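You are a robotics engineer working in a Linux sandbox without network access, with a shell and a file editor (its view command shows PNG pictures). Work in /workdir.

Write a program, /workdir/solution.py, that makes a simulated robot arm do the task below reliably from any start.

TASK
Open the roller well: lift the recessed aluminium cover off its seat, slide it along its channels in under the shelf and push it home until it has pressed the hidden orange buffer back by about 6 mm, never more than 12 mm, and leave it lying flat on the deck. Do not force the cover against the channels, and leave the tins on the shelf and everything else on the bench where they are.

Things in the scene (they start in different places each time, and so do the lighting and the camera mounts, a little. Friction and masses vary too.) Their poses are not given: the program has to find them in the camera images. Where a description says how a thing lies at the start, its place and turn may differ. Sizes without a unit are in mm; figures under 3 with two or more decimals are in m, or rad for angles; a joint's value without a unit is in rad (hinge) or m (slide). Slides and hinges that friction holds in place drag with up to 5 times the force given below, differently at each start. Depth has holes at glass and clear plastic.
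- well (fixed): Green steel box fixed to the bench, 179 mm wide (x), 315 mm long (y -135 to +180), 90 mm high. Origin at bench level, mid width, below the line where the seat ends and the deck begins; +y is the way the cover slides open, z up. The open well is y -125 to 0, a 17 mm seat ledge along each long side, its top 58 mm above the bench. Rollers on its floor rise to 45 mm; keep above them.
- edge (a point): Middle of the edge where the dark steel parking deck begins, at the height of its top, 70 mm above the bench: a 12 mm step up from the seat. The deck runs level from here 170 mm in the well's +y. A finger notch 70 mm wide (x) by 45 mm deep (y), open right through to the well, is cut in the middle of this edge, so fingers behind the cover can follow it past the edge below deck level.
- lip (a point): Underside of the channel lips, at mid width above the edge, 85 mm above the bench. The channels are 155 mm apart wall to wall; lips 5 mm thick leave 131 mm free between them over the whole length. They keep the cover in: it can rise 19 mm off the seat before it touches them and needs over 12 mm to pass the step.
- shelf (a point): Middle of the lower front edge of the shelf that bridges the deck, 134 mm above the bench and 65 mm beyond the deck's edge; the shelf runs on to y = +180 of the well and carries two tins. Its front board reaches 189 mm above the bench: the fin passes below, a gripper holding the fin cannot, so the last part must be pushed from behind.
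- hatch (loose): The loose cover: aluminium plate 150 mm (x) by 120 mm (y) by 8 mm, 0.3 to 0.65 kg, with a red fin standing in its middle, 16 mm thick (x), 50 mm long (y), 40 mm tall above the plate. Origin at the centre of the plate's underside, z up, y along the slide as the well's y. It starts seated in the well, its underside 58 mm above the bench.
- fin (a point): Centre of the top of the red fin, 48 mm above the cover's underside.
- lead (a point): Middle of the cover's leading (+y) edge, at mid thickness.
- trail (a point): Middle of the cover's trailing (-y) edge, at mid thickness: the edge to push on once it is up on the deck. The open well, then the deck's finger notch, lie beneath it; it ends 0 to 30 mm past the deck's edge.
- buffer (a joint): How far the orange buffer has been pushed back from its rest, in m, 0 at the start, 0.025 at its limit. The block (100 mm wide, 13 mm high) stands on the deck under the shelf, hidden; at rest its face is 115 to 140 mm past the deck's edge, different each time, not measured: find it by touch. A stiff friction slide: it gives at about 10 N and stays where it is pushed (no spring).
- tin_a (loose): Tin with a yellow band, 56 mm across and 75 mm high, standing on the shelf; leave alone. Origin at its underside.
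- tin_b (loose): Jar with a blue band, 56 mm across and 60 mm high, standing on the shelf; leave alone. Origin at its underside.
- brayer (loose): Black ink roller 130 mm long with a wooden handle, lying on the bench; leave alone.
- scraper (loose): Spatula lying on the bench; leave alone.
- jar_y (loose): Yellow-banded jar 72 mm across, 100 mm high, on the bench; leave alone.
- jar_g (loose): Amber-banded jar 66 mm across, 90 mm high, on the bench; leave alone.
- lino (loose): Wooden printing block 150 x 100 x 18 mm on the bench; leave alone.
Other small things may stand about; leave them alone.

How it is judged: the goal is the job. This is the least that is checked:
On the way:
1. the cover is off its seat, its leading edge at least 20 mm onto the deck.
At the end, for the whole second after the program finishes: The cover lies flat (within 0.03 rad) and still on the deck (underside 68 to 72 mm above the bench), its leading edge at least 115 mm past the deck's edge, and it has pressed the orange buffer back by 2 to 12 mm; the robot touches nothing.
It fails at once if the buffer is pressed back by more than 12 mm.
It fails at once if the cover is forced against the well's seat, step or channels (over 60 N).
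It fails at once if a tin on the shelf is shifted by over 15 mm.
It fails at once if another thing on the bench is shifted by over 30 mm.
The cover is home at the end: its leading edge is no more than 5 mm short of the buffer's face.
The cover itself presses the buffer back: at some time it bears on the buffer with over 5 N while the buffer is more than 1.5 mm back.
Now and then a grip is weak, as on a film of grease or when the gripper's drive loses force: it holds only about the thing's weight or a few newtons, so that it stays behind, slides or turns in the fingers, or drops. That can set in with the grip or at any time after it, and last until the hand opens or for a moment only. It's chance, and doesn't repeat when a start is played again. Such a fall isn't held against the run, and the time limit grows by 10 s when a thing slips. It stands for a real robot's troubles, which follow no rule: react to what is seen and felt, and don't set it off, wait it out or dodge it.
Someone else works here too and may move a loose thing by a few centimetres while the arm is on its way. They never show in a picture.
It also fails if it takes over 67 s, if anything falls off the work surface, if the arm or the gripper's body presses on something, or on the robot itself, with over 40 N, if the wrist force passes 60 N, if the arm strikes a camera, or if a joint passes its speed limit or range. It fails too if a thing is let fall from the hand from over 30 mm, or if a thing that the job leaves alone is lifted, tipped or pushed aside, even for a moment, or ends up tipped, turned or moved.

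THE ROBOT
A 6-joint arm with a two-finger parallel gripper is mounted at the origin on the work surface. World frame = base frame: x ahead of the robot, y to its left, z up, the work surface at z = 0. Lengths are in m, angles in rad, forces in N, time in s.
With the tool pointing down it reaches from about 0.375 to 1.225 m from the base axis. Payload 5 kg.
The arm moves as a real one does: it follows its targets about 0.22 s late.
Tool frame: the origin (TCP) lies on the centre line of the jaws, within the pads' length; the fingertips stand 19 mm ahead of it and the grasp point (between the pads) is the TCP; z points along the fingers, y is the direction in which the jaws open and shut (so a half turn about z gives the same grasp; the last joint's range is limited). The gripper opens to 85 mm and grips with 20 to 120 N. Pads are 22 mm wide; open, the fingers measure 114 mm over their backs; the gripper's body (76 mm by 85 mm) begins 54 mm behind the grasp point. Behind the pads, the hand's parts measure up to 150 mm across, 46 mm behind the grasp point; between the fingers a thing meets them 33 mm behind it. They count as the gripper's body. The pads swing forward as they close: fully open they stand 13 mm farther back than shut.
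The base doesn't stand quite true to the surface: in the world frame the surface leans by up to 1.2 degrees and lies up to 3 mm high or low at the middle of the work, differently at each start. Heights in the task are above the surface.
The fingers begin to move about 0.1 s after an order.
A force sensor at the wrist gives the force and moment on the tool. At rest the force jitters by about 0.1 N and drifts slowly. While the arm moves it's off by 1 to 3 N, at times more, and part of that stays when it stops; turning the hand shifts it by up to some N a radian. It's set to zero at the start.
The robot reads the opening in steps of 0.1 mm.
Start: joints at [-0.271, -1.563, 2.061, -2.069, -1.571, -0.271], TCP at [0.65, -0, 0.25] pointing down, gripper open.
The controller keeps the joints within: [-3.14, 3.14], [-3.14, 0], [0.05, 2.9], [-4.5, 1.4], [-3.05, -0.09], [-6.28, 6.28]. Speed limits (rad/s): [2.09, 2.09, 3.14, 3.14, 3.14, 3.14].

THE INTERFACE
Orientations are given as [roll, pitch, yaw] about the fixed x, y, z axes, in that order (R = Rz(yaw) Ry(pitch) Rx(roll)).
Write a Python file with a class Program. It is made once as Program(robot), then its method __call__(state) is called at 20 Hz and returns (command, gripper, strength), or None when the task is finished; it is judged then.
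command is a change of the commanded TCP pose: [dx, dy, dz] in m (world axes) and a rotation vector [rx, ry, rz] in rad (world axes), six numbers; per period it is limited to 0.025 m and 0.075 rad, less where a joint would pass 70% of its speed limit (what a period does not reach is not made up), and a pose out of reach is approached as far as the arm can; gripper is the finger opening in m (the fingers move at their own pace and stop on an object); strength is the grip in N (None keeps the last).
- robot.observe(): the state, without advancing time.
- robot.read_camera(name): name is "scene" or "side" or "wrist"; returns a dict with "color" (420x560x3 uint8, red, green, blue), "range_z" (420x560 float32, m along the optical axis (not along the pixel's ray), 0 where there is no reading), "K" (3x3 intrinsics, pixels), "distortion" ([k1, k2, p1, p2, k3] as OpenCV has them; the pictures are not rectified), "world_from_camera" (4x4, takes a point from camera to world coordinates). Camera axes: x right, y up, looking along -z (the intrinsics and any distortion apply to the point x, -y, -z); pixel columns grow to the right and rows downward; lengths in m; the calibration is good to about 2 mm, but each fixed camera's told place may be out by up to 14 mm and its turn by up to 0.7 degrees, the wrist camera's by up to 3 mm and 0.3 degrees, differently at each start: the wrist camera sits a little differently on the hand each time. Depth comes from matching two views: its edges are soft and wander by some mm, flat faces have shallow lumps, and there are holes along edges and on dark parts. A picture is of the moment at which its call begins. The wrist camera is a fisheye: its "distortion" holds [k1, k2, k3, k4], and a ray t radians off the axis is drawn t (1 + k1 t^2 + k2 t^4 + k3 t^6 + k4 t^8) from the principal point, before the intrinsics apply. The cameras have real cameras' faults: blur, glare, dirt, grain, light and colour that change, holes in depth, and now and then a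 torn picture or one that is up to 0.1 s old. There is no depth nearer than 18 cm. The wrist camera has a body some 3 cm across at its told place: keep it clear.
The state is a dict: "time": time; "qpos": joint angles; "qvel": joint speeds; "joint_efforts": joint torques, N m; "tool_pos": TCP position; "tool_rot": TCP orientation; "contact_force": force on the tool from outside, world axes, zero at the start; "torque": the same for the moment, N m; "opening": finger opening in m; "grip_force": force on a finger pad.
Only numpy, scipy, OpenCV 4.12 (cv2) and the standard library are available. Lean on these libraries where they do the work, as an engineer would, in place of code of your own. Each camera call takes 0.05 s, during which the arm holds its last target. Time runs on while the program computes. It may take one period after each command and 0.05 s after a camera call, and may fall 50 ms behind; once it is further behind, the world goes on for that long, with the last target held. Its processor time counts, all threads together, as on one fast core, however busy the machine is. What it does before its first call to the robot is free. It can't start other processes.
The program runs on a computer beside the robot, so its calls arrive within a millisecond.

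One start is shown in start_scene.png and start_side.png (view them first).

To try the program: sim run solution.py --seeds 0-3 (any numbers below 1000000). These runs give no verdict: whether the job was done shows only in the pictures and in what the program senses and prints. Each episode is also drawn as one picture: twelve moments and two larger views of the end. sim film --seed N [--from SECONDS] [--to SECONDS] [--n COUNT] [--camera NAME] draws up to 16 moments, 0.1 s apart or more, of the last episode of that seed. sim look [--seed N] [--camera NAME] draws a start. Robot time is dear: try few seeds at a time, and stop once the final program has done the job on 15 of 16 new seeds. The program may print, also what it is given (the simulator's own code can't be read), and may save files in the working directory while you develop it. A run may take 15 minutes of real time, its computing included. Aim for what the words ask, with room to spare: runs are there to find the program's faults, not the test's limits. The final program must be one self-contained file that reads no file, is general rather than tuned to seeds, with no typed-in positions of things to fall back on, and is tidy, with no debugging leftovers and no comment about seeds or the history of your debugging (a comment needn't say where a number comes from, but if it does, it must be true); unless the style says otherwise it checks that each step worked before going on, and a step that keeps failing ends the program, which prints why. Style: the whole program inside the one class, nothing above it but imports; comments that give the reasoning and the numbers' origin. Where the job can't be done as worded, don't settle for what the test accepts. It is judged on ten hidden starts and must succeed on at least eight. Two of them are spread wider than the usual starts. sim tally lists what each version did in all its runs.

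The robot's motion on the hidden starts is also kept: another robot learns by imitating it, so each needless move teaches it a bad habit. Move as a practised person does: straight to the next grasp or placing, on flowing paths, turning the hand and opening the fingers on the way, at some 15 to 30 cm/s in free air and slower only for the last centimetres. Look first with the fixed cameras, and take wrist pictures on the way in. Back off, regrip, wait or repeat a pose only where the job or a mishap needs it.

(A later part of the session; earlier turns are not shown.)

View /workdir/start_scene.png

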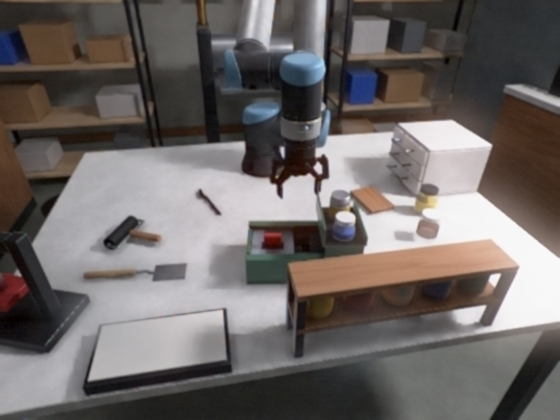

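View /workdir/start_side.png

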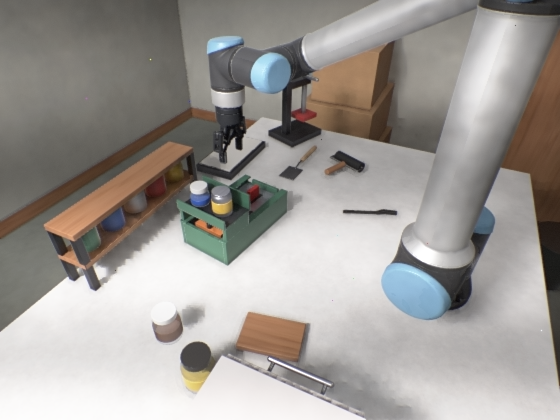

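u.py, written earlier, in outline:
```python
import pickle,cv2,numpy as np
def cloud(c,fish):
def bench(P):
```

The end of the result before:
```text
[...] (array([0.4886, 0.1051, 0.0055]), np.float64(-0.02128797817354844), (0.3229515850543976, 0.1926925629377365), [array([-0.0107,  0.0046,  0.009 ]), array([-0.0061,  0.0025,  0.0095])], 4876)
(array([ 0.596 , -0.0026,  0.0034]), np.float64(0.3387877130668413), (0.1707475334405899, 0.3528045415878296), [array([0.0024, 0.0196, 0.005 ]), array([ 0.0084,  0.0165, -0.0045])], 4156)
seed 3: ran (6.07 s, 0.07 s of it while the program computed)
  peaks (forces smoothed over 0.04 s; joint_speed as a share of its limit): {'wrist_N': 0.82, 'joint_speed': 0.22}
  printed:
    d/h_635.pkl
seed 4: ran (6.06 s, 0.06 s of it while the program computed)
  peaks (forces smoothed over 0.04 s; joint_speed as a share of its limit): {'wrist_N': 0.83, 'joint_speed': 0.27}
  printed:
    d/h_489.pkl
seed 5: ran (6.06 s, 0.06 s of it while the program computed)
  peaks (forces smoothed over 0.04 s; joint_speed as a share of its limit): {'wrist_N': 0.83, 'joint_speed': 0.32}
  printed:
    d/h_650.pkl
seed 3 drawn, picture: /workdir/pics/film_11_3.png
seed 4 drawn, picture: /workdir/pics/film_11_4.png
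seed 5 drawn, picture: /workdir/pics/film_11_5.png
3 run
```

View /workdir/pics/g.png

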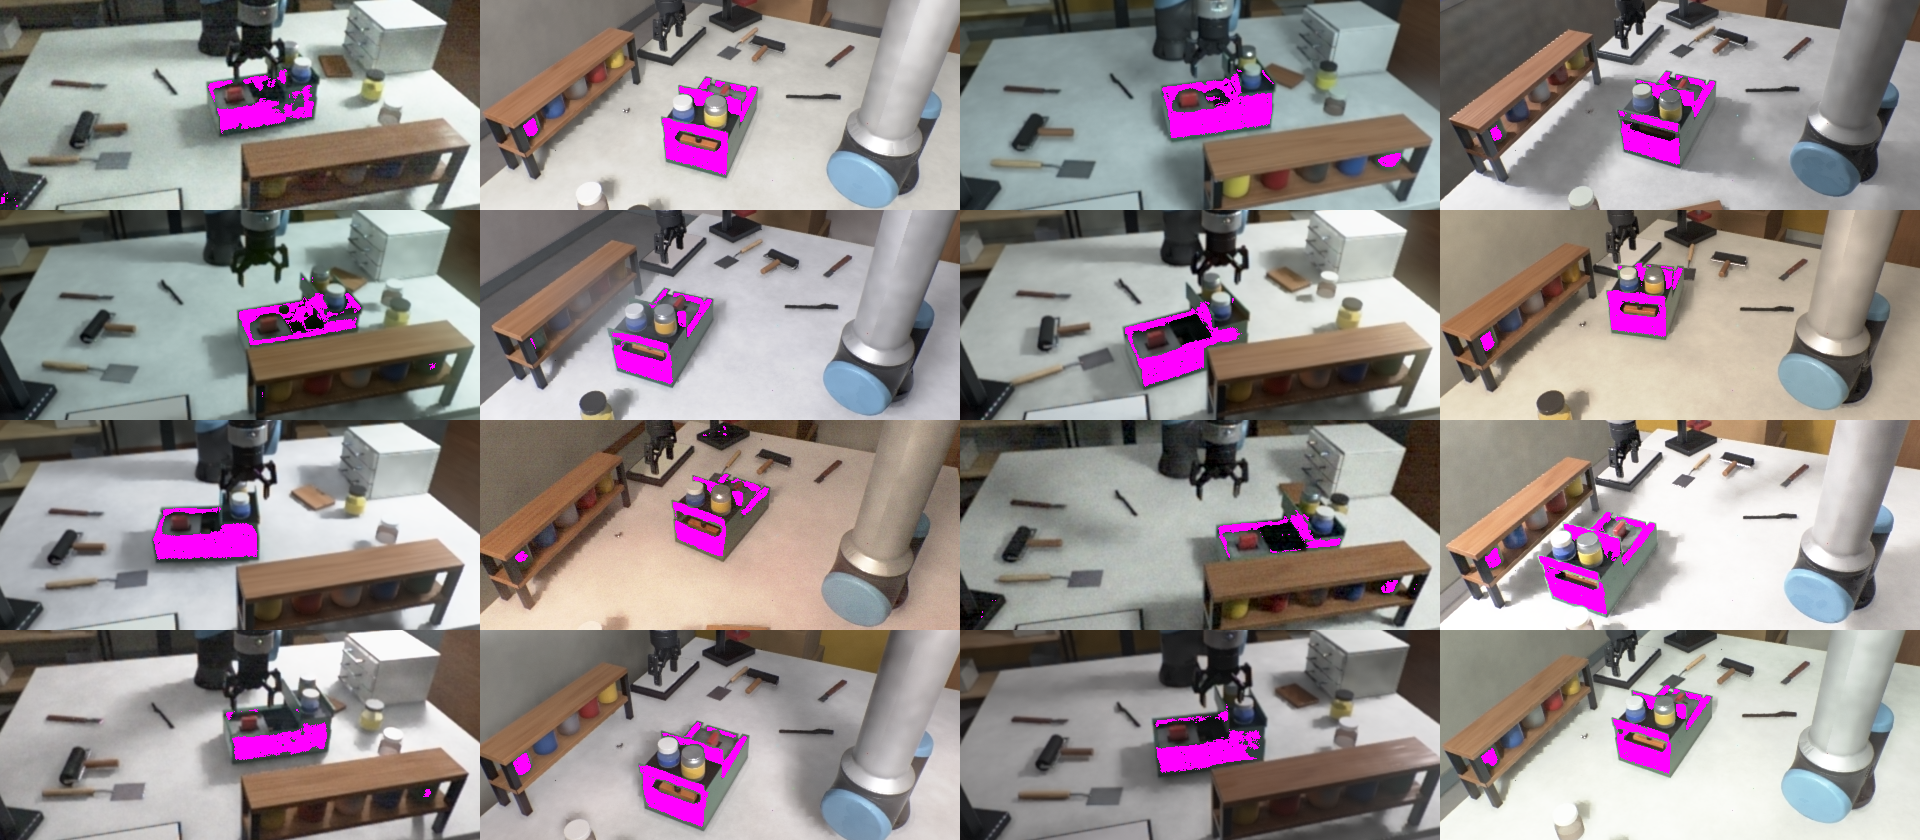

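```bash
cd /workdir; cat > v4.py <<'E'
from u import *
rows=[]
for f in (635,650):
    o,a,out=pickle.load(open(f'd/h_{f}.pkl','rb'))
    rows.append(np.hstack([out[i][1]['color'][60:380,100:420,::-1] for i in (1,3,5)]))
cv2.imwrite('pics/w.jpg',cv2.resize(np.vstack(rows),None,fx=1.7,fy=1.7,interpolation=cv2.INTER_CUBIC))
E
python3 v4.py
```

View /workdir/pics/w.jpg

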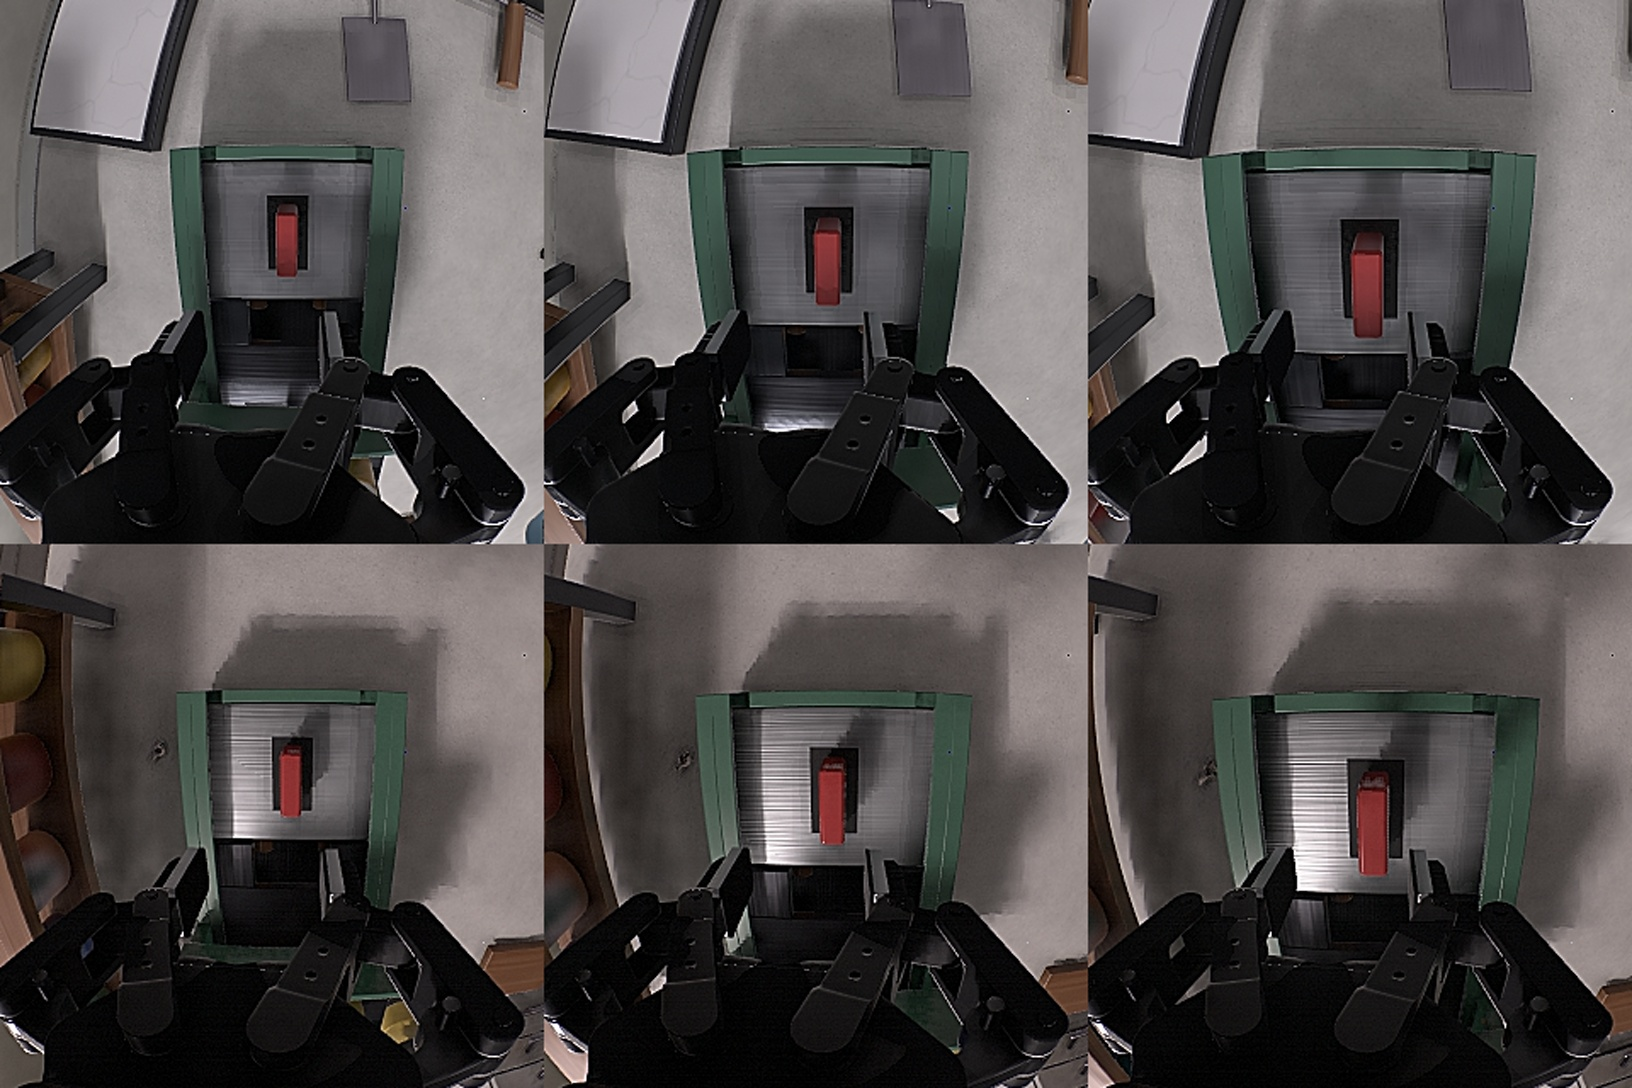

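```bash
cd /workdir; cat > v5.py <<'E'
from u import *
np.set_printoptions(precision=4,suppress=True)
def frame(o,a,c):
    z=np.r_[-c[:2],1];z/=np.linalg.norm(z); x=np.cross([-np.sin(a),np.cos(a),0],z);x/=np.linalg.norm(x)
    return np.r_[o[:2],o[:2]@c[:2]+c[2]],np.c_[x,np.cross(z,x),z]
def rect(c,o,R,h):
    X,Y=np.meshgrid(np.arange(-120,121)*.001,np.arange(-165,40)*.001)
    P=np.stack([X,Y,X*0+h],-1)@R.T+o;T=c['world_from_camera'];Q=(P-T[:3,3])@T[:3,:3]*[1,-1,-1]
    uv=cv2.fisheye.distortPoints((Q[...,:2]/Q[...,2:]).reshape(-1,1,2),c['K'],np.array(c['distortion'])).reshape(*X.shape,2)
    return cv2.remap(c['color'],uv.astype(np.float32),None,cv2.INTER_LINEAR)
rows=[]
for f in (635,489,650):
    o0,a,out=pickle.load(open(f'd/h_{f}.pkl','rb'));r=[]
    for i,(st,c) in enumerate(out):
        P,ok=cloud(c,True);C=c['color'][ok];P=P[ok];m=np.linalg.norm(P[:,:2]-o0[:2],axis=1)<.4;P=P[m];C=C[m]
        b=bench(P);o,R=frame(o0,a,b);L=(P-o)@R
        w=np.median(C[abs(L[:,2])<.004],0)
        med=lambda x0,x1,y0,y1:np.median(L[(L[:,0]>x0)&(L[:,0]<x1)&(L[:,1]>y0)&(L[:,1]<y1),2])
        print(f,i,st['tool_pos'],b,o[2].round(4),np.array([med(-.083,-.072,-.12,-.03),med(.072,.083,-.12,-.03),med(-.05,.05,-.11,-.02),med(-.04,.04,-.134,-.126)]),st['contact_force'])
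        if i in(2,3):
            im=rect(c,o,R,.09);r.append(im[:,:,::-1]);q=im/w
            g=(q[...,1]-q[...,0]);g2=g/(q[...,1]+q[...,0]+.1)
            r+=[cv2.cvtColor(np.clip(k*500+60,0,255).astype(np.uint8),cv2.COLOR_GRAY2BGR) for k in (g,g2)]
    rows.append(np.hstack(r))
cv2.imwrite('pics/w.jpg',np.vstack(rows))
E
python3 v5.py
```

View /workdir/pics/w.jpg

```text
635 0 [ 0.6496 -0.1622  0.242 ] [ 0.0226  0.0071 -0.01  ] 0.0036 [0.0899 0.0899 0.0663 0.0847] [ 0.6674 -2.5607  0.3156]
635 1 [ 0.6495 -0.1695  0.2416] [ 0.0229  0.0069 -0.0102] 0.0036 [0.0898 0.0899 0.0662 0.0847] [ 0.0749 -1.5873 -0.2713]
635 2 [ 0.6497 -0.1697  0.2109] [ 0.0227  0.0068 -0.0102] 0.0035 [0.0899 0.0899 0.0663 0.0847] [-1.9117 -2.7638 -0.0479]
635 3 [ 0.6496 -0.1696  0.1918] [ 0.0229  0.0067 -0.0103] 0.0035 [0.09   0.0901 0.0662 0.0847] [ 0.1733 -1.7306 -0.2465]
635 4 [ 0.6497 -0.1696  0.1671] [ 0.0228  0.0066 -0.0103] 0.0035 [0.0899 0.0899 0.0662 0.0846] [ 0.927  -1.3701 -0.7299]
635 5 [ 0.6496 -0.1695  0.1518] [ 0.0228  0.0064 -0.0103] 0.0035 [0.0899 0.09   0.0662 0.0848] [ 0.1327 -1.562  -0.2552]
489 0 [ 0.4867 -0.1747  0.2421] [-0.0096 -0.0024  0.0062] 0.0018 [0.0903 0.0902 0.0665 0.0849] [0.2079 3.9222 0.9096]
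489 1 [ 0.4793 -0.1824  0.2417] [-0.0092 -0.0027  0.006 ] 0.0018 [0.0904 0.0903 0.0665 0.0848] [1.2585 4.6648 0.1821]
489 2 [ 0.4794 -0.1826  0.2109] [-0.0093 -0.0023  0.0061] 0.0018 [0.0902 0.0902 0.0665 0.0849] [ 1.8702  4.4433 -1.1424]
489 3 [ 0.4792 -0.1825  0.1918] [-0.0092 -0.0026  0.0062] 0.002 [0.0903 0.0903 0.0665 0.0849] [1.5857 5.133  0.1824]
489 4 [ 0.4794 -0.1826  0.1671] [-0.0093 -0.0025  0.0063] 0.002 [0.0902 0.0903 0.0664 0.0849] [ 0.8206  3.3769 -0.4733]
489 5 [ 0.4792 -0.1825  0.1518] [-0.0091 -0.0025  0.0063] 0.0022 [0.0902 0.0902 0.0664 0.0849] [1.5591 4.9097 0.1013]
650 0 [0.6509 0.0971 0.244 ] [0.0003 0.0174 0.0006] 0.0036 [0.0895 0.0897 0.0662 0.0846] [ 2.6418 -1.3267  0.952 ]
650 1 [0.6509 0.1015 0.2437] [0.0002 0.0174 0.0007] 0.0036 [0.0895 0.0899 0.0662 0.0846] [ 3.4149 -1.7573  0.126 ]
650 2 [0.6511 0.1015 0.213 ] [0.     0.0174 0.0006] 0.0034 [0.0895 0.0899 0.0662 0.0847] [ 3.4408 -2.3445 -0.2217]
650 3 [0.6509 0.1015 0.1938] [0.0001 0.0174 0.0005] 0.0035 [0.0895 0.0898 0.0662 0.0848] [ 3.2191 -1.6655 -0.0278]
650 4 [0.651  0.1015 0.1692] [0.0001 0.0174 0.0005] 0.0034 [0.0895 0.0897 0.0661 0.0847] [ 3.002  -1.8411 -0.8472]
650 5 [0.6509 0.1015 0.1538] [-0.      0.0173  0.0005] 0.0033 [0.0896 0.0898 0.0662 0.0847] [ 3.4535 -1.6798  0.3447]
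```

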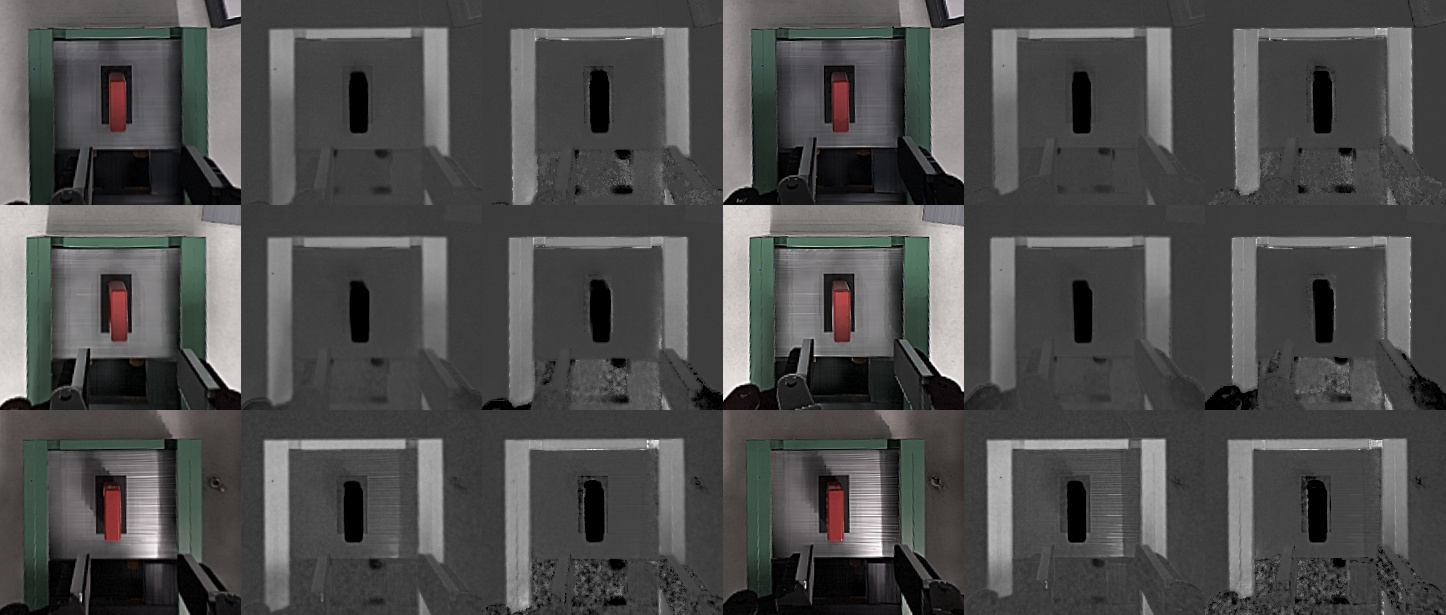

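```bash
cd /workdir; cat > solution.py <<'E'
import cv2
import numpy as np
from scipy.ndimage import gaussian_filter1d
from scipy.optimize import least_squares
from scipy.spatial.transform import Rotation
from scipy.stats import theilslopes


class Program:
    """Open the roller well.

    The fixed cameras place the well roughly, wrist pictures on the way down place it exactly.
    The hand lifts the cover by its fin, carries it until its middle is over the deck, steps
    behind it and pushes it home by touch.

    Places are in the well's frame (x across, y along the slide, z above the bench) unless
    called world. Units are m, rad, N and s.
    """

    class Failed(Exception):
        """A step did not work and cannot be put right."""

    # Sizes from the task description.
    WELL_HALF, WELL_BACK, WELL_FRONT = 0.0895, -0.135, 0.180
    LIP_HALF, RAIL_TOP = 0.0655, 0.090
    SEAT, DECK = 0.058, 0.070
    BOARD_Y, BOARD_TOP = 0.065, 0.189
    COVER_HALF, PLATE = 0.060, 0.008
    FIN_HALF, FIN_TOP = 0.025, 0.048
    BUFFER_NEAR, BUFFER_FAR, PRESS = 0.115, 0.140, 0.006
    PAD_HALF, FINGERTIP = 0.011, 0.019
    PERIOD, LAG = 0.05, 0.22

    # Underside while carried: midway between the step (12 mm up) and the lips (19 mm up).
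    CARRY = SEAT + 0.0155
    # TCP above the cover's underside: the fingertips stay 8 mm clear of the plate.
    GRIP_HEIGHT = PLATE + FINGERTIP + 0.008
    # The cover lies flat once its middle is past y = 0; the gripper's body (38 mm half width)
    # meets the shelf's board at y = 27 mm. Set down midway.
    SET_DOWN = 0.014
    # Fingertips 5 mm below deck level, in the notch, so that they span the plate's whole edge.
    PUSH_HEIGHT = DECK - 0.005 + FINGERTIP
    # Fingertips well above the fin, and the plate outside the wrist camera's blind 18 cm.
    HOVER = 0.155
    # 12 mm of room on each side of the 16 mm fin.
    OPEN = 0.040
    # Ample for a cover of 6.4 N at most, and light, so that a snagged fin gives in the pads.
    GRIP = 25.0
    TRIES = 4

    def __init__(self, robot):
        self.robot = robot
        self.state = robot.observe()
        # A pose is the world position plus roll, pitch and yaw counted from "pointing down",
        # which keeps the angles far from their wrap-around.
        self.down = Rotation.from_euler("x", np.pi)
        turn = Rotation.from_euler("xyz", self.state["tool_rot"]) * self.down.inv()
        self.start = np.r_[self.state["tool_pos"], turn.as_euler("xyz")]
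        self.sent_pos, self.sent_turn = self.start[:3].copy(), turn
        self.strokes = []
        self.opening = self.state["opening"]
        self.origin, self.axes = None, None
        self.rays = {}
        self.steps = self.job()

    def __call__(self, state):
        self.state = state
        try:
            next(self.steps)
        except StopIteration:
            return None
        except self.Failed as why:
            print("Stopped:", why)
            return None
        return self.command(), self.opening, self.GRIP

    # ------------------------------------------------------------------ the job
    # Each step is a generator that yields once per control period.

    def job(self):
        self.find_well()
        cover = yield from self.approach()
        for _ in range(self.TRIES):
            trouble = yield from self.grasp(cover)
            if not trouble:
                trouble = yield from self.carry(cover)
            if not trouble:
                cover = (self.SET_DOWN, self.DECK, 0.0)
                break
            print(f"{trouble}; looking again.")
            cover = yield from self.look_again()
            if cover[0] > 0.004 and self.lies_flat(*cover[1:]):
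                break
        else:
            raise self.Failed(f"the cover is not on the deck after {self.TRIES} tries")
        yield from self.step_behind(cover[0])
        middle, pressed = yield from self.push_home()
        yield from self.withdraw()
        self.confirm(middle, pressed)

    def approach(self):
        """Swing over the fin and start down, placing the well and cover on the way."""
        step = self.pose(0, -self.COVER_HALF, self.HOVER) - self.goal()
        travel = max(0.7, np.linalg.norm(step[:2]) / 0.2)
        # A mean of 0.93 rad/s keeps the stroke's peak within the 1.5 rad/s allowed.
        turning = max(travel, abs(step[5]) / 0.93)
        self.add(step * [1, 1, 0, 0, 0, 0], travel)
        self.add(step * [0, 0, 0, 1, 1, 1], turning)
        # The hand may start just over the tins: it keeps its height, and its fingers (which
        # lengthen as they close) open, until it is nearly over the fin.
        yield from self.wait(max(0.8 * travel, turning - 0.6))
        self.opening = self.OPEN
        self.add(step * [0, 0, 1, 0, 0, 0], 1.4)
        yield from self.wait(0.7)

        # A stale or torn picture misplaces the well, so two pictures have to agree.
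        fixes = []
        for _ in range(12):
            picture = self.picture("wrist")
            fix = self.fit_rails(picture)
            if fix is not None:
                twins = [f for f in fixes if np.linalg.norm(f[0] - fix[0]) < 0.0015
                         and np.abs(f[1] - fix[1]).max() < 0.008]
                fixes.append(fix)
                if twins:
                    self.origin, self.axes = fix
                    cover = self.find_cover(picture)
                    if cover is not None:
                        return cover
            yield
            yield
        raise self.Failed("the wrist camera cannot make out the well's rails and the cover")

    def grasp(self, cover):
        """Close on the fin above the centre of mass. Returns what went wrong, if anything.

        Closing on the well's centre line centres and squares the cover in its channels.
        """
        middle, height, tilt = cover
        self.move(self.holding(0, middle, height, tilt), 0.9)
        free = self.force()
        while self.moving():
            if self.force()[2] - free[2] > 12:
                self.halt()
                return "The fingers met something on the way down"
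            # The fingers are slow to start: order them shut as they come alongside the fin.
            if self.tool()[2] < height + self.GRIP_HEIGHT + 0.006:
                break
            yield
        self.opening = 0.0
        for _ in range(40):
            before = self.state["opening"]
            yield
            self.give_sideways(free)
            if self.state["grip_force"] > 1 and abs(self.state["opening"] - before) < 0.0002:
                break
        if not 0.012 < self.state["opening"] < 0.020:
            return "The fingers did not close on the 16 mm fin"

    def carry(self, cover):
        """Lift, slide over the step and set down. Returns what went wrong, if anything."""
        free = self.force()
        heel = self.fin_heel()
        # The leading edge starts within 5 mm of the step. It crosses at a creep, as a cover
        # that has sagged would strike there and the arm takes 0.22 s to stop.
        over = max(cover[0], 0.003 - self.COVER_HALF)
        legs = [(cover[0], self.CARRY, 0.5, 0.55),
                (over, self.CARRY, 0.5, 0.45),
                (self.SET_DOWN, self.CARRY, 0.9, 0.7),
                (self.SET_DOWN, self.DECK + 0.0005, 0.35, 0.35 + self.LAG)]
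        for middle, height, duration, until_next in legs:
            self.move(self.holding(self.aim()[0], middle, height, 0), duration)
            end = self.now() + until_next
            while self.now() < end:
                for _ in range(3):
                    yield
                    self.give_sideways(free)
                    if np.abs(self.force() - free)[1:].max() > 18:
                        self.halt()
                        return "The cover caught on the well"
                # One picture may be torn; a second one has to bear it out.
                if all(not abs(self.fin_heel() - heel) < 2.0 for _ in range(2)):
                    self.halt()
                    return "The fin slipped in the fingers"
        yield from self.release()

    def release(self):
        self.opening = self.OPEN
        for _ in range(30):
            yield
            if self.state["opening"] > 0.022:
                return
        raise self.Failed("the fingers do not open")

    def look_again(self):
        """After a mishap: let go, rise until the plate shows in depth, and see how it lies."""
        yield from self.release()
        self.move(self.pose(0, min(self.tool()[1], 0), self.HOVER + 0.02), 0.6)
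        yield from self.wait(0.6 + self.LAG)
        last = None
        for _ in range(8):
            cover = self.find_cover(self.picture("wrist"))
            if cover and last and np.allclose(cover, last, atol=[0.002, 0.002, 0.02]):
                return cover
            last = cover
            yield
        raise self.Failed("the cover cannot be found again")

    def step_behind(self, middle):
        """Draw back off the fin, shut the fingers and dip behind the trailing edge."""
        x, _, z = self.aim()
        behind = middle - self.COVER_HALF - self.PAD_HALF - 0.010
        free = self.force()
        self.move(self.pose(x, behind, min(z, self.DECK + self.GRIP_HEIGHT)), 0.7)
        yield from self.wait(0.55)
        self.opening = 0.0
        self.move(self.pose(x, behind, self.PUSH_HEIGHT), 0.5)
        end = self.now() + 0.5
        while self.now() < end:
            yield
            if np.linalg.norm(self.force() - free) > 20:
                self.halt()
                yield from self.withdraw()
                raise self.Failed("the fingers cannot get down behind the cover")

    def push_home(self):
        """Push until the buffer is felt, then 6 mm more. Returns (cover's y, travel felt)."""
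        x = self.aim()[0]
        reach = 2 * self.COVER_HALF + self.PAD_HALF
        self.move(self.pose(x, self.BUFFER_NEAR - reach - 0.008, self.PUSH_HEIGHT), 0.7)
        yield from self.wait(0.6)
        log = []
        while self.tool()[1] + reach < self.BUFFER_FAR + 0.008:
            self.nudge([0, 0.010 * self.PERIOD, 0])
            yield
            log.append(-self.force()[1])
            if len(log) > 6 and log[-1] - np.median(log) > 5:
                break
        touch = self.tool()[1]
        self.move(self.pose(x, touch + self.PRESS, self.PUSH_HEIGHT), 0.5)
        yield from self.wait(1.2)
        return self.tool()[1] + reach - self.COVER_HALF, self.tool()[1] - touch

    def withdraw(self):
        """Come away from the trailing edge before rising, so that the pads do not lift it."""
        x, y, z = self.aim()
        self.move(self.pose(x, y - 0.020, z), 0.5)
        yield from self.wait(0.25)
        self.move(self.pose(x, y - 0.020, self.HOVER), 0.55)
        yield from self.wait(0.55 + self.LAG)

    def confirm(self, middle, pressed):
        for _ in range(3):
            plate = self.fit_plate(self.picture("wrist"), middle)
            if plate is not None and self.lies_flat(*plate):
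                print(f"Done: the cover lies flat, its leading edge "
                      f"{1000 * (middle + self.COVER_HALF):.0f} mm onto the deck, "
                      f"the buffer pressed by about {1000 * pressed:.1f} mm.")
                return
        raise self.Failed("the cover was pushed home but is not seen lying flat on the deck")

    def lies_flat(self, height, tilt):
        return abs(height - self.DECK) < 0.003 and abs(tilt) < 0.03

    # ------------------------------------------------------------------ motion
    # The target is a sum of smooth strokes. Strokes that overlap in time round off corners,
    # and a correction can join a movement that is under way.

    def now(self):
        return self.state["time"]

    def add(self, step, duration):
        self.strokes.append((self.now(), duration, step))

    def goal(self):
        return self.start + sum(step for _, _, step in self.strokes)

    def move(self, pose, duration):
        self.add(pose - self.goal(), duration)

    def nudge(self, shift):
        self.add(np.r_[self.axes @ shift, 0, 0, 0], self.PERIOD)

    def halt(self):
        """Drop all strokes and take the target back to where the lagging arm really is."""
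        self.start = np.r_[self.state["tool_pos"], self.sent_turn.as_euler("xyz")]
        self.strokes = []

    def moving(self):
        return any(self.now() < begin + duration + self.LAG for begin, duration, _ in self.strokes)

    def wait(self, duration):
        """Let the strokes run on for this long."""
        end = self.now() + duration - self.PERIOD / 2
        while self.now() < end:
            yield

    def command(self):
        target = self.start.copy()
        for begin, duration, step in self.strokes:
            share = min(1.0, (self.now() + self.PERIOD - begin) / duration)
            target += step * (1 - np.cos(np.pi * share)) / 2
        shift = target[:3] - self.sent_pos
        turn = (Rotation.from_euler("xyz", target[3:]) * self.sent_turn.inv()).as_rotvec()
        # Stay just inside the interface's limits per period; the rest follows in the next one.
        shift /= max(1.0, np.linalg.norm(shift) / 0.024)
        turn /= max(1.0, np.linalg.norm(turn) / 0.074)
        self.sent_pos += shift
        self.sent_turn = Rotation.from_rotvec(turn) * self.sent_turn
        return np.r_[shift, turn]

    def give_sideways(self, free):
        """Yield to a channel wall: the cover has 2.5 mm of play, the camera may be 3 mm out."""
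        side = self.force()[0] - free[0]
        # The sensor itself is off by up to 3 N in motion.
        if abs(side) > 4:
            self.nudge([np.clip(side * 2e-5, -0.0003, 0.0003), 0, 0])

    def pose(self, x, y, z, tilt=0.0):
        """Pose with the jaws across the well and the wrist camera away from the shelf."""
        turn = Rotation.from_matrix(self.axes) * Rotation.from_euler("zx", [-np.pi / 2, tilt])
        angles = turn.as_euler("xyz")
        angles[2] = np.unwrap([self.goal()[5], angles[2]])[1]
        return np.r_[self.origin + self.axes @ [x, y, z], angles]

    def holding(self, x, middle, height, tilt):
        """Pose of the hand that holds the fin of a cover lying so."""
        return self.pose(x, middle - self.GRIP_HEIGHT * np.sin(tilt),
                         height + self.GRIP_HEIGHT * np.cos(tilt), tilt)

    def aim(self):
        return (self.goal()[:3] - self.origin) @ self.axes

    def tool(self):
        return (self.state["tool_pos"] - self.origin) @ self.axes

    def force(self):
        return self.state["contact_force"] @ self.axes

    # ------------------------------------------------------------------ seeing

    def picture(self, name):
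        """A camera's picture, with every second pixel's world point and colour added."""
        picture = dict(self.robot.read_camera(name))
        self.state = self.robot.observe()
        picture["distortion"] = np.asarray(picture["distortion"], float)
        depth = picture["range_z"][::2, ::2]
        if name not in self.rays:
            lens = cv2.fisheye if name == "wrist" else cv2
            pixels = 2.0 * np.dstack(np.indices(depth.shape)[::-1]).reshape(-1, 1, 2)
            flat = lens.undistortPoints(pixels, picture["K"], picture["distortion"])
            flat = flat.reshape(*depth.shape, 2)
            self.rays[name] = np.dstack([flat, np.ones(depth.shape)]) * [1, -1, -1]
        seen = depth > 0
        mount = picture["world_from_camera"]
        points = self.rays[name][seen] * depth[seen, None]
        picture["points"] = points @ mount[:3, :3].T + mount[:3, 3]
        picture["tints"] = cv2.blur(picture["color"], (3, 3))[::2, ::2][seen]
        return picture

    @staticmethod
    def fit_plane(points, tolerances):
        """Plane z = a x + b y + c as (a, b, c), and its inliers; None if too few points fit."""
        terms = np.c_[points[:, :2], np.ones(len(points))]
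        keep = np.ones(len(points), bool)
        for tolerance in tolerances:
            if keep.sum() < 40:
                return None, None
            plane = np.linalg.lstsq(terms[keep], points[keep, 2], rcond=None)[0]
            keep = np.abs(terms @ plane - points[:, 2]) < tolerance
        return plane, keep

    def fit_bench(self, picture, centre, radius):
        """The bench's world plane around a place, and its colour, which serves as white."""
        points, tints = picture["points"][::5], picture["tints"][::5]
        near = (np.abs(points[:, 2]) < 0.045) & (np.hypot(*(points[:, :2] - centre).T) < radius)
        plane, keep = self.fit_plane(points[near], (0.015, 0.008, 0.005, 0.004))
        if plane is None:
            return None, None
        return plane, np.median(tints[near][keep], axis=0) + 1.0

    @staticmethod
    def frame_on(plane, place, yaw):
        """Origin and axes of a well that stands on the bench plane at a world x, y and yaw."""
        up = np.r_[-plane[:2], 1]
        across = np.cross([-np.sin(yaw), np.cos(yaw), 0], up)
        axes = np.c_[across, np.cross(up, across), up]
        return np.r_[place, plane @ np.r_[place, 1]], axes / np.linalg.norm(axes, axis=0)

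    def find_well(self):
        """Place the well to about a centimetre from the green that the fixed cameras see."""
        for _ in range(self.TRIES):
            views = [view for view in map(self.green_points, ("scene", "side")) if view]
            if not views:
                continue
            points = np.vstack([np.c_[green, np.full(len(green), sign)]
                                for (green, _), sign in zip(views, (1, -1))])
            points = self.largest_clump(points)
            if len(points) < 150:
                continue
            points = points[::1 + len(points) // 500]
            # Start along the clump's long axis, pointing at the tall end, which is the shelf.
            centre, size, angle = cv2.minAreaRect(points[:, :2].astype(np.float32))
            yaw = np.radians(angle - 90 * (size[0] > size[1]))
            along = np.array([-np.sin(yaw), np.cos(yaw)])
            tall = points[:, 2] >= np.percentile(points[:, 2], 90)
            if (points[tall, :2].mean(axis=0) - centre) @ along < 0:
                yaw, along = yaw + np.pi, -along
            place = centre - along * (self.WELL_BACK + self.WELL_FRONT) / 2
            fit = least_squares(self.well_misfit, np.r_[place, yaw, 0, 0], args=(points,),
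                                loss="soft_l1", f_scale=0.003, x_scale=[1, 1, 10, 1, 1],
                                ftol=1e-3, max_nfev=25)
            if np.median(np.abs(fit.fun)) < 0.008:
                plane = np.mean([plane for _, plane in views], axis=0)
                self.origin, self.axes = self.frame_on(plane, fit.x[:2], fit.x[2])
                return
        raise self.Failed("the fixed cameras do not show the green well")

    def green_points(self, name):
        """Green points as world x, y and height above the bench, and the bench's plane."""
        picture = self.picture(name)
        plane, white = self.fit_bench(picture, self.start[:2], 0.6)
        if plane is None:
            return None
        places = picture["points"][:, :2]
        height = picture["points"][:, 2] - places @ plane[:2] - plane[2]
        red, green, blue = (picture["tints"] / white).T
        keep = (green > 1.12 * red) & (green > 1.03 * blue) & (green > 0.1)
        keep &= (height > 0.015) & (height < self.BOARD_TOP + 0.01)
        keep &= np.hypot(*(places - self.start[:2]).T) < 0.6
        return (np.c_[places, height][keep], plane) if keep.any() else None

    @staticmethod
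    def largest_clump(points):
        """The points of the fullest connected patch on a 15 mm grid, seen from above."""
        cells = tuple(((points[:, :2] - points[:, :2].min(axis=0)) / 0.015).astype(int).T)
        counts = np.zeros(np.max(cells, axis=1) + 1)
        np.add.at(counts, cells, 1)
        filled = (counts >= 2).astype(np.uint8)
        labels = cv2.connectedComponents(cv2.dilate(filled, np.ones((2, 2), np.uint8)))[1]
        labels = (labels * filled)[cells]
        return points[labels == 1 + np.bincount(labels, minlength=2)[1:].argmax()]

    def well_misfit(self, guess, points):
        """Distances of points from the well's outside, taken as three boxes.

        The guess is x, y, yaw and half the offset between the two cameras (each may be 14 mm
        out); a point's fourth value, +1 or -1, tells which camera saw it.
        """
        shifted = points[:, :3] + np.c_[points[:, 3:] * guess[3:] - guess[:2], np.zeros(len(points))]
        local = Rotation.from_euler("z", -guess[2]).apply(shifted)
        distances = []
        # Body, shelf and front board; the 160 mm of the shelf's rim and the board's 6 mm
        # thickness are estimates from the pictures.
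        for back, front, top in ((self.WELL_BACK, self.WELL_FRONT, self.RAIL_TOP),
                                 (self.BOARD_Y, self.WELL_FRONT, 0.160),
                                 (self.BOARD_Y, self.BOARD_Y + 0.006, self.BOARD_TOP)):
            beyond = np.abs(local - [0, (back + front) / 2, 0])
            beyond -= [self.WELL_HALF, (front - back) / 2, top]
            distances.append(np.linalg.norm(np.maximum(beyond, 0), axis=1)
                             + np.minimum(beyond.max(axis=1), 0))
        return np.r_[np.min(distances, axis=0), guess[3:]]

    @staticmethod
    def plan_view(picture, origin, axes, xs, ys, height):
        """The wrist picture redrawn on a level plane of a frame: rows are ys, columns xs."""
        x, y = np.meshgrid(xs, ys)
        mount = picture["world_from_camera"]
        world = np.dstack([x, y, np.full_like(x, height)]).reshape(-1, 3) @ axes.T + origin
        rays = (world - mount[:3, 3]) @ mount[:3, :3] * [1, -1, -1]
        pixels = cv2.fisheye.distortPoints((rays[:, :2] / rays[:, 2:])[:, None],
                                           picture["K"], picture["distortion"])
        return cv2.remap(picture["color"], pixels.reshape(*x.shape, 2).astype(np.float32),
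                         None, cv2.INTER_LINEAR).astype(float)

    @staticmethod
    def peak(values):
        """Index of the greatest value in each row, refined by a parabola."""
        rows = np.arange(len(values))
        best = 1 + values[:, 1:-1].argmax(axis=1)
        left, top, right = (values[rows, best + k] for k in (-1, 0, 1))
        return best + np.clip((right - left) / (2 * (2 * top - left - right) + 1e-12), -1, 1)

    def fit_rails(self, picture):
        """The well's origin and axes from the edges of its two green rails, or None."""
        plane, white = self.fit_bench(picture, self.origin[:2], 0.35)
        if plane is None:
            return None
        place, yaw = self.origin[:2], np.arctan2(-self.axes[0, 1], self.axes[1, 1])
        # A 1 mm grid over the rails' rear part, which the fingers never hide, with 35 mm to spare.
        xs, ys = np.arange(-125, 126) / 1000, np.arange(-170, -10) / 1000
        shifts = np.arange(-34.5, 35) / 1000
        edges = ((-self.WELL_HALF, 1), (-self.LIP_HALF, -1), (self.LIP_HALF, 1), (self.WELL_HALF, -1))
        rows = np.flatnonzero(ys > -0.115)[::2]
        for _ in range(2):
            origin, axes = self.frame_on(plane, place, yaw)
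            view = self.plan_view(picture, origin, axes, xs, ys, self.RAIL_TOP) / white
            green = np.maximum(view[..., 1] - view[..., 0], 0)
            # In each row, slide the pattern of four edges to where it fits best.
            across = gaussian_filter1d(green[rows], 1.2, axis=1, order=1)
            match = sum(sign * across[:, np.rint((shifts + x - xs[0]) * 1000).astype(int)]
                        for x, sign in edges)
            centres = shifts[0] + self.peak(match) / 1000
            slope, offset = theilslopes(centres, ys[rows], method="joint")[:2]
            # The rails' rear ends fix the place along the slide.
            from_centre = np.abs(xs - offset - slope * self.WELL_BACK)
            rails = (from_centre > self.LIP_HALF + 0.004) & (from_centre < self.WELL_HALF - 0.004)
            ends = ys[0] + self.peak(gaussian_filter1d(green.T[rails], 1.2, order=1)) / 1000
            along = np.median(ends) - self.WELL_BACK
            place = (origin + axes @ [offset + slope * along, along, 0])[:2]
            yaw -= np.arctan(slope)
        straight = np.mean(np.abs(centres - offset - slope * ys[rows]) < 0.001)
        square = np.mean(np.abs(ends - np.median(ends)) < 0.002)
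        return self.frame_on(plane, place, yaw) if min(straight, square) > 0.7 else None

    @staticmethod
    def red_patch(view):
        """Mask of the largest red patch in a view, or None."""
        red = view[..., 0] > 1.5 * np.maximum(view[..., 1], view[..., 2]) + 8
        count, labels, stats, _ = cv2.connectedComponentsWithStats(red.astype(np.uint8))
        if count < 2 or stats[1:, cv2.CC_STAT_AREA].max() < 150:
            return None
        return labels == 1 + stats[1:, cv2.CC_STAT_AREA].argmax()

    def find_cover(self, picture):
        """(y, height, tilt) of the middle of the cover's underside, or None.

        The camera looks from behind, so the far end of the red patch is the front edge of the
        fin's top. Its height follows from the plate's, hence the second pass.
        """
        xs, ys = np.arange(-20, 21) / 1000, np.arange(-125, 65) / 1000
        height, tilt = self.SEAT, 0.0
        for _ in range(3):
            edge = Rotation.from_euler("x", tilt).apply([0, self.FIN_HALF, self.FIN_TOP])
            fin = self.red_patch(
                self.plan_view(picture, self.origin, self.axes, xs, ys, height + edge[2]))
            if fin is None or fin.sum(axis=1).max() < 8:
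                return None
            middle = ys[fin.sum(axis=1) >= 8].max() - edge[1]
            plate = self.fit_plate(picture, middle)
            if plate is None:
                return None
            height, tilt = plate
        return middle, height, tilt

    def fit_plate(self, picture, middle):
        """Underside height and tilt (leading edge up) of the cover around y = middle, or None."""
        points = (picture["points"] - self.origin) @ self.axes - [0, middle, 0]
        x, y, z = np.abs(points).T
        # Strips between the fin and the lips, clear of the soft depth edges of both.
        strips = (x > 0.022) & (x < 0.055) & (y < 0.048) & (z > self.SEAT) & (z < self.RAIL_TOP)
        plane, _ = self.fit_plane(points[strips], (0.004, 0.002, 0.002))
        return None if plane is None else (plane[2] - self.PLATE, np.arctan(plane[1]))

    def fin_heel(self):
        """Where the held fin's rear end shows, in mm along the hand; NaN if it is not seen.

        The view is fixed to the hand, so the value only changes if the fin slides, sinks
        or turns in the fingers.
        """
        picture = self.picture("wrist")
        hand = Rotation.from_euler("xyz", self.state["tool_rot"]) * self.down.inv()
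        axes = (hand * Rotation.from_euler("z", np.pi / 2)).as_matrix()
        xs, ys = np.arange(-20, 20, 0.5) / 1000, np.arange(-70, 10, 0.25) / 1000
        fin = self.red_patch(self.plan_view(picture, self.state["tool_pos"], axes, xs, ys,
                                            self.PLATE - self.GRIP_HEIGHT))
        if fin is None:
            return np.nan
        return 1000 * np.median(ys[fin.argmax(axis=0)[fin.any(axis=0)]])
E
cat > wrap.txt <<'E'

import pickle
Base=Program
class Program(Base):
    def __init__(s,r):
        s.L=[];s.P=[];s.ph='';s.H=[];s.ev=[]
        super().__init__(r)
    def picture(s,n):
        p=super().picture(n); s.P.append((s.now(),s.ph,n,{k:p[k] for k in('color','range_z','K','distortion','world_from_camera')},s.state)); return p
    def fin_heel(s):
        h=super().fin_heel(); s.H.append(np.round(h,4).tolist()); return h
    def find_well(s):
        super().find_well(); s.c0=(s.origin,s.axes); print('coarse',s.origin.round(4),round(np.arctan2(-s.axes[0,1],s.axes[1,1]),4),s.now())
    def fit_rails(s,p):
        f=super().fit_rails(p); print(' fix %.2f z%.3f'%(s.now(),s.tool()[2]),f and (f[0].round(4),float(round(np.arctan2(-f[1][0,1],f[1][1,1]),4)))); return f
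    def find_cover(s,p):
        c=super().find_cover(p); print(' cover',c and np.round(c,4)); return c
    def confirm(s,m,p):
        print(' final plate',np.round(s.fit_plate(s.picture('wrist'),m),4)); s.picture('side'); super().confirm(m,p)
    def __call__(s,st):
        r=super().__call__(st)
        g=s.steps.gi_yieldfrom; s.ph=g.__name__ if g else ''
        if s.origin is not None: s.L.append((s.ph,np.r_[s.now(),s.tool()*1e3,(s.sent_pos-s.origin)@s.axes*1e3,s.force(),st['opening']*1e3,st['grip_force']]))
        if r is None:
            f='d/r_%d_%d.pkl'%(s.c0[0][0]*1000,s.c0[0][1]*1000); print(' heel',s.H,f)
            pickle.dump((s.L,s.P,s.origin,s.axes),open(f,'wb'))
        return r
E
cat > dev.sh <<'E'
cat solution.py wrap.txt > dev.py; sim run dev.py --seeds $1
E
cat > lg.py <<'E'
import pickle,sys
L=pickle.load(open(sys.argv[1],'rb'))[0]
for p,v in L:
    if len(sys.argv)<3 or p in sys.argv[2:]: print(p[:5],'%.2f'%v[0],' '.join('%.1f'%x+(' |' if i%3==2 else '') for i,x in enumerate(v[1:])))
E
sh dev.sh 0-2
```

```text
seed 0: ran (15.95 s)
  peaks (forces smoothed over 0.04 s; joint_speed as a share of its limit): {'wrist_N': 11.53, 'joint_speed': 0.43}
  printed:
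    coarse [0.4815 0.0418 0.004 ] 0.0821 0.1
     fix 1.85 z0.217 (array([0.4855, 0.0419, 0.0057]), 0.0819)
     fix 2.00 z0.204 (array([0.4856, 0.0418, 0.0056]), 0.0807)
     cover [-0.066   0.0582 -0.001 ]
    The fin slipped in the fingers; looking again.
     cover [-0.065   0.0583  0.0006]
     cover [-0.065   0.0583  0.0005]
    The fin slipped in the fingers; looking again.
     cover [-0.063   0.0583 -0.    ]
     cover [-0.063   0.0583  0.0003]
    The fin slipped in the fingers; looking again.
     cover [-0.0601  0.0642  0.1005]
     cover [-0.0601  0.0641  0.1006]
    The fin slipped in the fingers; looking again.
     cover [-0.061   0.064   0.1017]
     cover [-0.06    0.0642  0.102 ]
    Stopped: the cover is not on the deck after 4 tries
     heel [-4.75, -5.0, -5.75, -21.75, -21.5, -5.25, -5.75, -6.25, -22.0, -21.75, -4.5, -4.75, -5.5, -21.375, -5.25, -21.125, -21.25, -21.5, -5.75, -6.0] d/r_481_41.pkl
seed 1: ran (14.41 s, 0.06 s of it while the program computed)
  peaks (forces smoothed over 0.04 s; joint_speed as a share of its limit): {'wrist_N': 25.1, 'joint_speed': 0.45}
  printed:
    coarse [ 0.5044  0.0244 -0.0081] 0.0132 0.1
     fix 1.90 z0.225 (array([0.5066, 0.028 , 0.003 ]), 0.001)
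     fix 2.05 z0.209 (array([0.5066, 0.028 , 0.0029]), 0.0018)
     cover [-0.066   0.0579  0.0003]
    The cover caught on the well; looking again.
     cover [-0.0659  0.0578  0.0014]
     cover [-0.0661  0.0578 -0.0012]
    The cover caught on the well; looking again.
     cover [-0.066   0.0578 -0.0006]
     cover [-0.066   0.0578  0.0001]
    The cover caught on the well; looking again.
     cover [-0.065   0.0578 -0.0003]
     cover [-0.066   0.0578 -0.001 ]
    The cover caught on the well; looking again.
     cover [-0.0661  0.0578 -0.0015]
     cover [-0.066   0.0578 -0.0005]
    Stopped: the cover is not on the deck after 4 tries
     heel [-5.0, -5.25, -5.0, -4.75, -4.75, -4.75, -4.75] d/r_504_24.pkl
seed 2: stopped at 18.15 s: the program stopped with an error, or used up its computing time (18.15 s)
  peaks (forces smoothed over 0.04 s; joint_speed as a share of its limit): {'wrist_N': 10.42, 'joint_speed': 0.45}
  printed:
    Traceback (most recent call last):
      File "/workdir/dev.py", line 595, in __call__
        pickle.dump((s.L,s.P,s.origin,s.axes),open(f,'wb'))
        ~~~~~~~~~~~^^^^^^^^^^^^^^^^^^^^^^^^^^^^^^^^^^^^^^^^
    OSError: [Errno 27] File too large
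    coarse [ 0.6245  0.112  -0.0024] 0.0819 0.1
     fix 1.85 z0.222 (array([0.6171, 0.1032, 0.0036]), 0.0567)
     fix 2.00 z0.207 (array([0.6172, 0.1033, 0.0035]), 0.0554)
     cover [-0.0671  0.0581 -0.0012]
    The fin slipped in the fingers; looking again.
     cover [-0.0386  0.065   0.1285]
     cover [-0.0376  0.0652  0.1293]
    The fin slipped in the fingers; looking again.
     cover [-0.0286  0.0657  0.1484]
     cover [-0.0336  0.0649  0.1489]
     cover [-0.0247  0.0663  0.1476]
     cover [-0.0246  0.0664  0.1491]
    The fin slipped in the fingers; looking again.
     cover [-0.0136  0.0679  0.1473]
     cover [-0.0206  0.0669  0.1495]
     cover [-0.0137  0.0679  0.1477]
     cover [-0.0137  0.0679  0.1472]
    The fin slipped in the fingers; looking again.
     cover [-0.0137  0.0679  0.1463]
     cover [-0.0218  0.0667  0.1457]
     cover [-0.0138  0.0679  0.1453]
     cover [-0.0147  0.0679  0.1466]
    Stopped: the cover is not on the deck after 4 tries
     heel [-3.5, -3.75, -4.5, -4.5, -4.0, -5.0, -4.5, -4.25, -7.25, -7.75, -2.75, -3.0, -3.5, -3.75, -3.5, -3.5, -3.25, -3.75, -5.75, -6.0, -2.0, -1.75, -2.5, -3.25, -3.0, -2.75, -2.75, -3.25, -4.75, -5.0, -2.75, -3.0, -5.125, -6.75] d/r_624_112.pkl
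seed 0 drawn, picture: /workdir/pics/film_14_0.png
seed 1 drawn, picture: /workdir/pics/film_14_1.png
seed 2 drawn, picture: /workdir/pics/film_14_2.png
3 run
```

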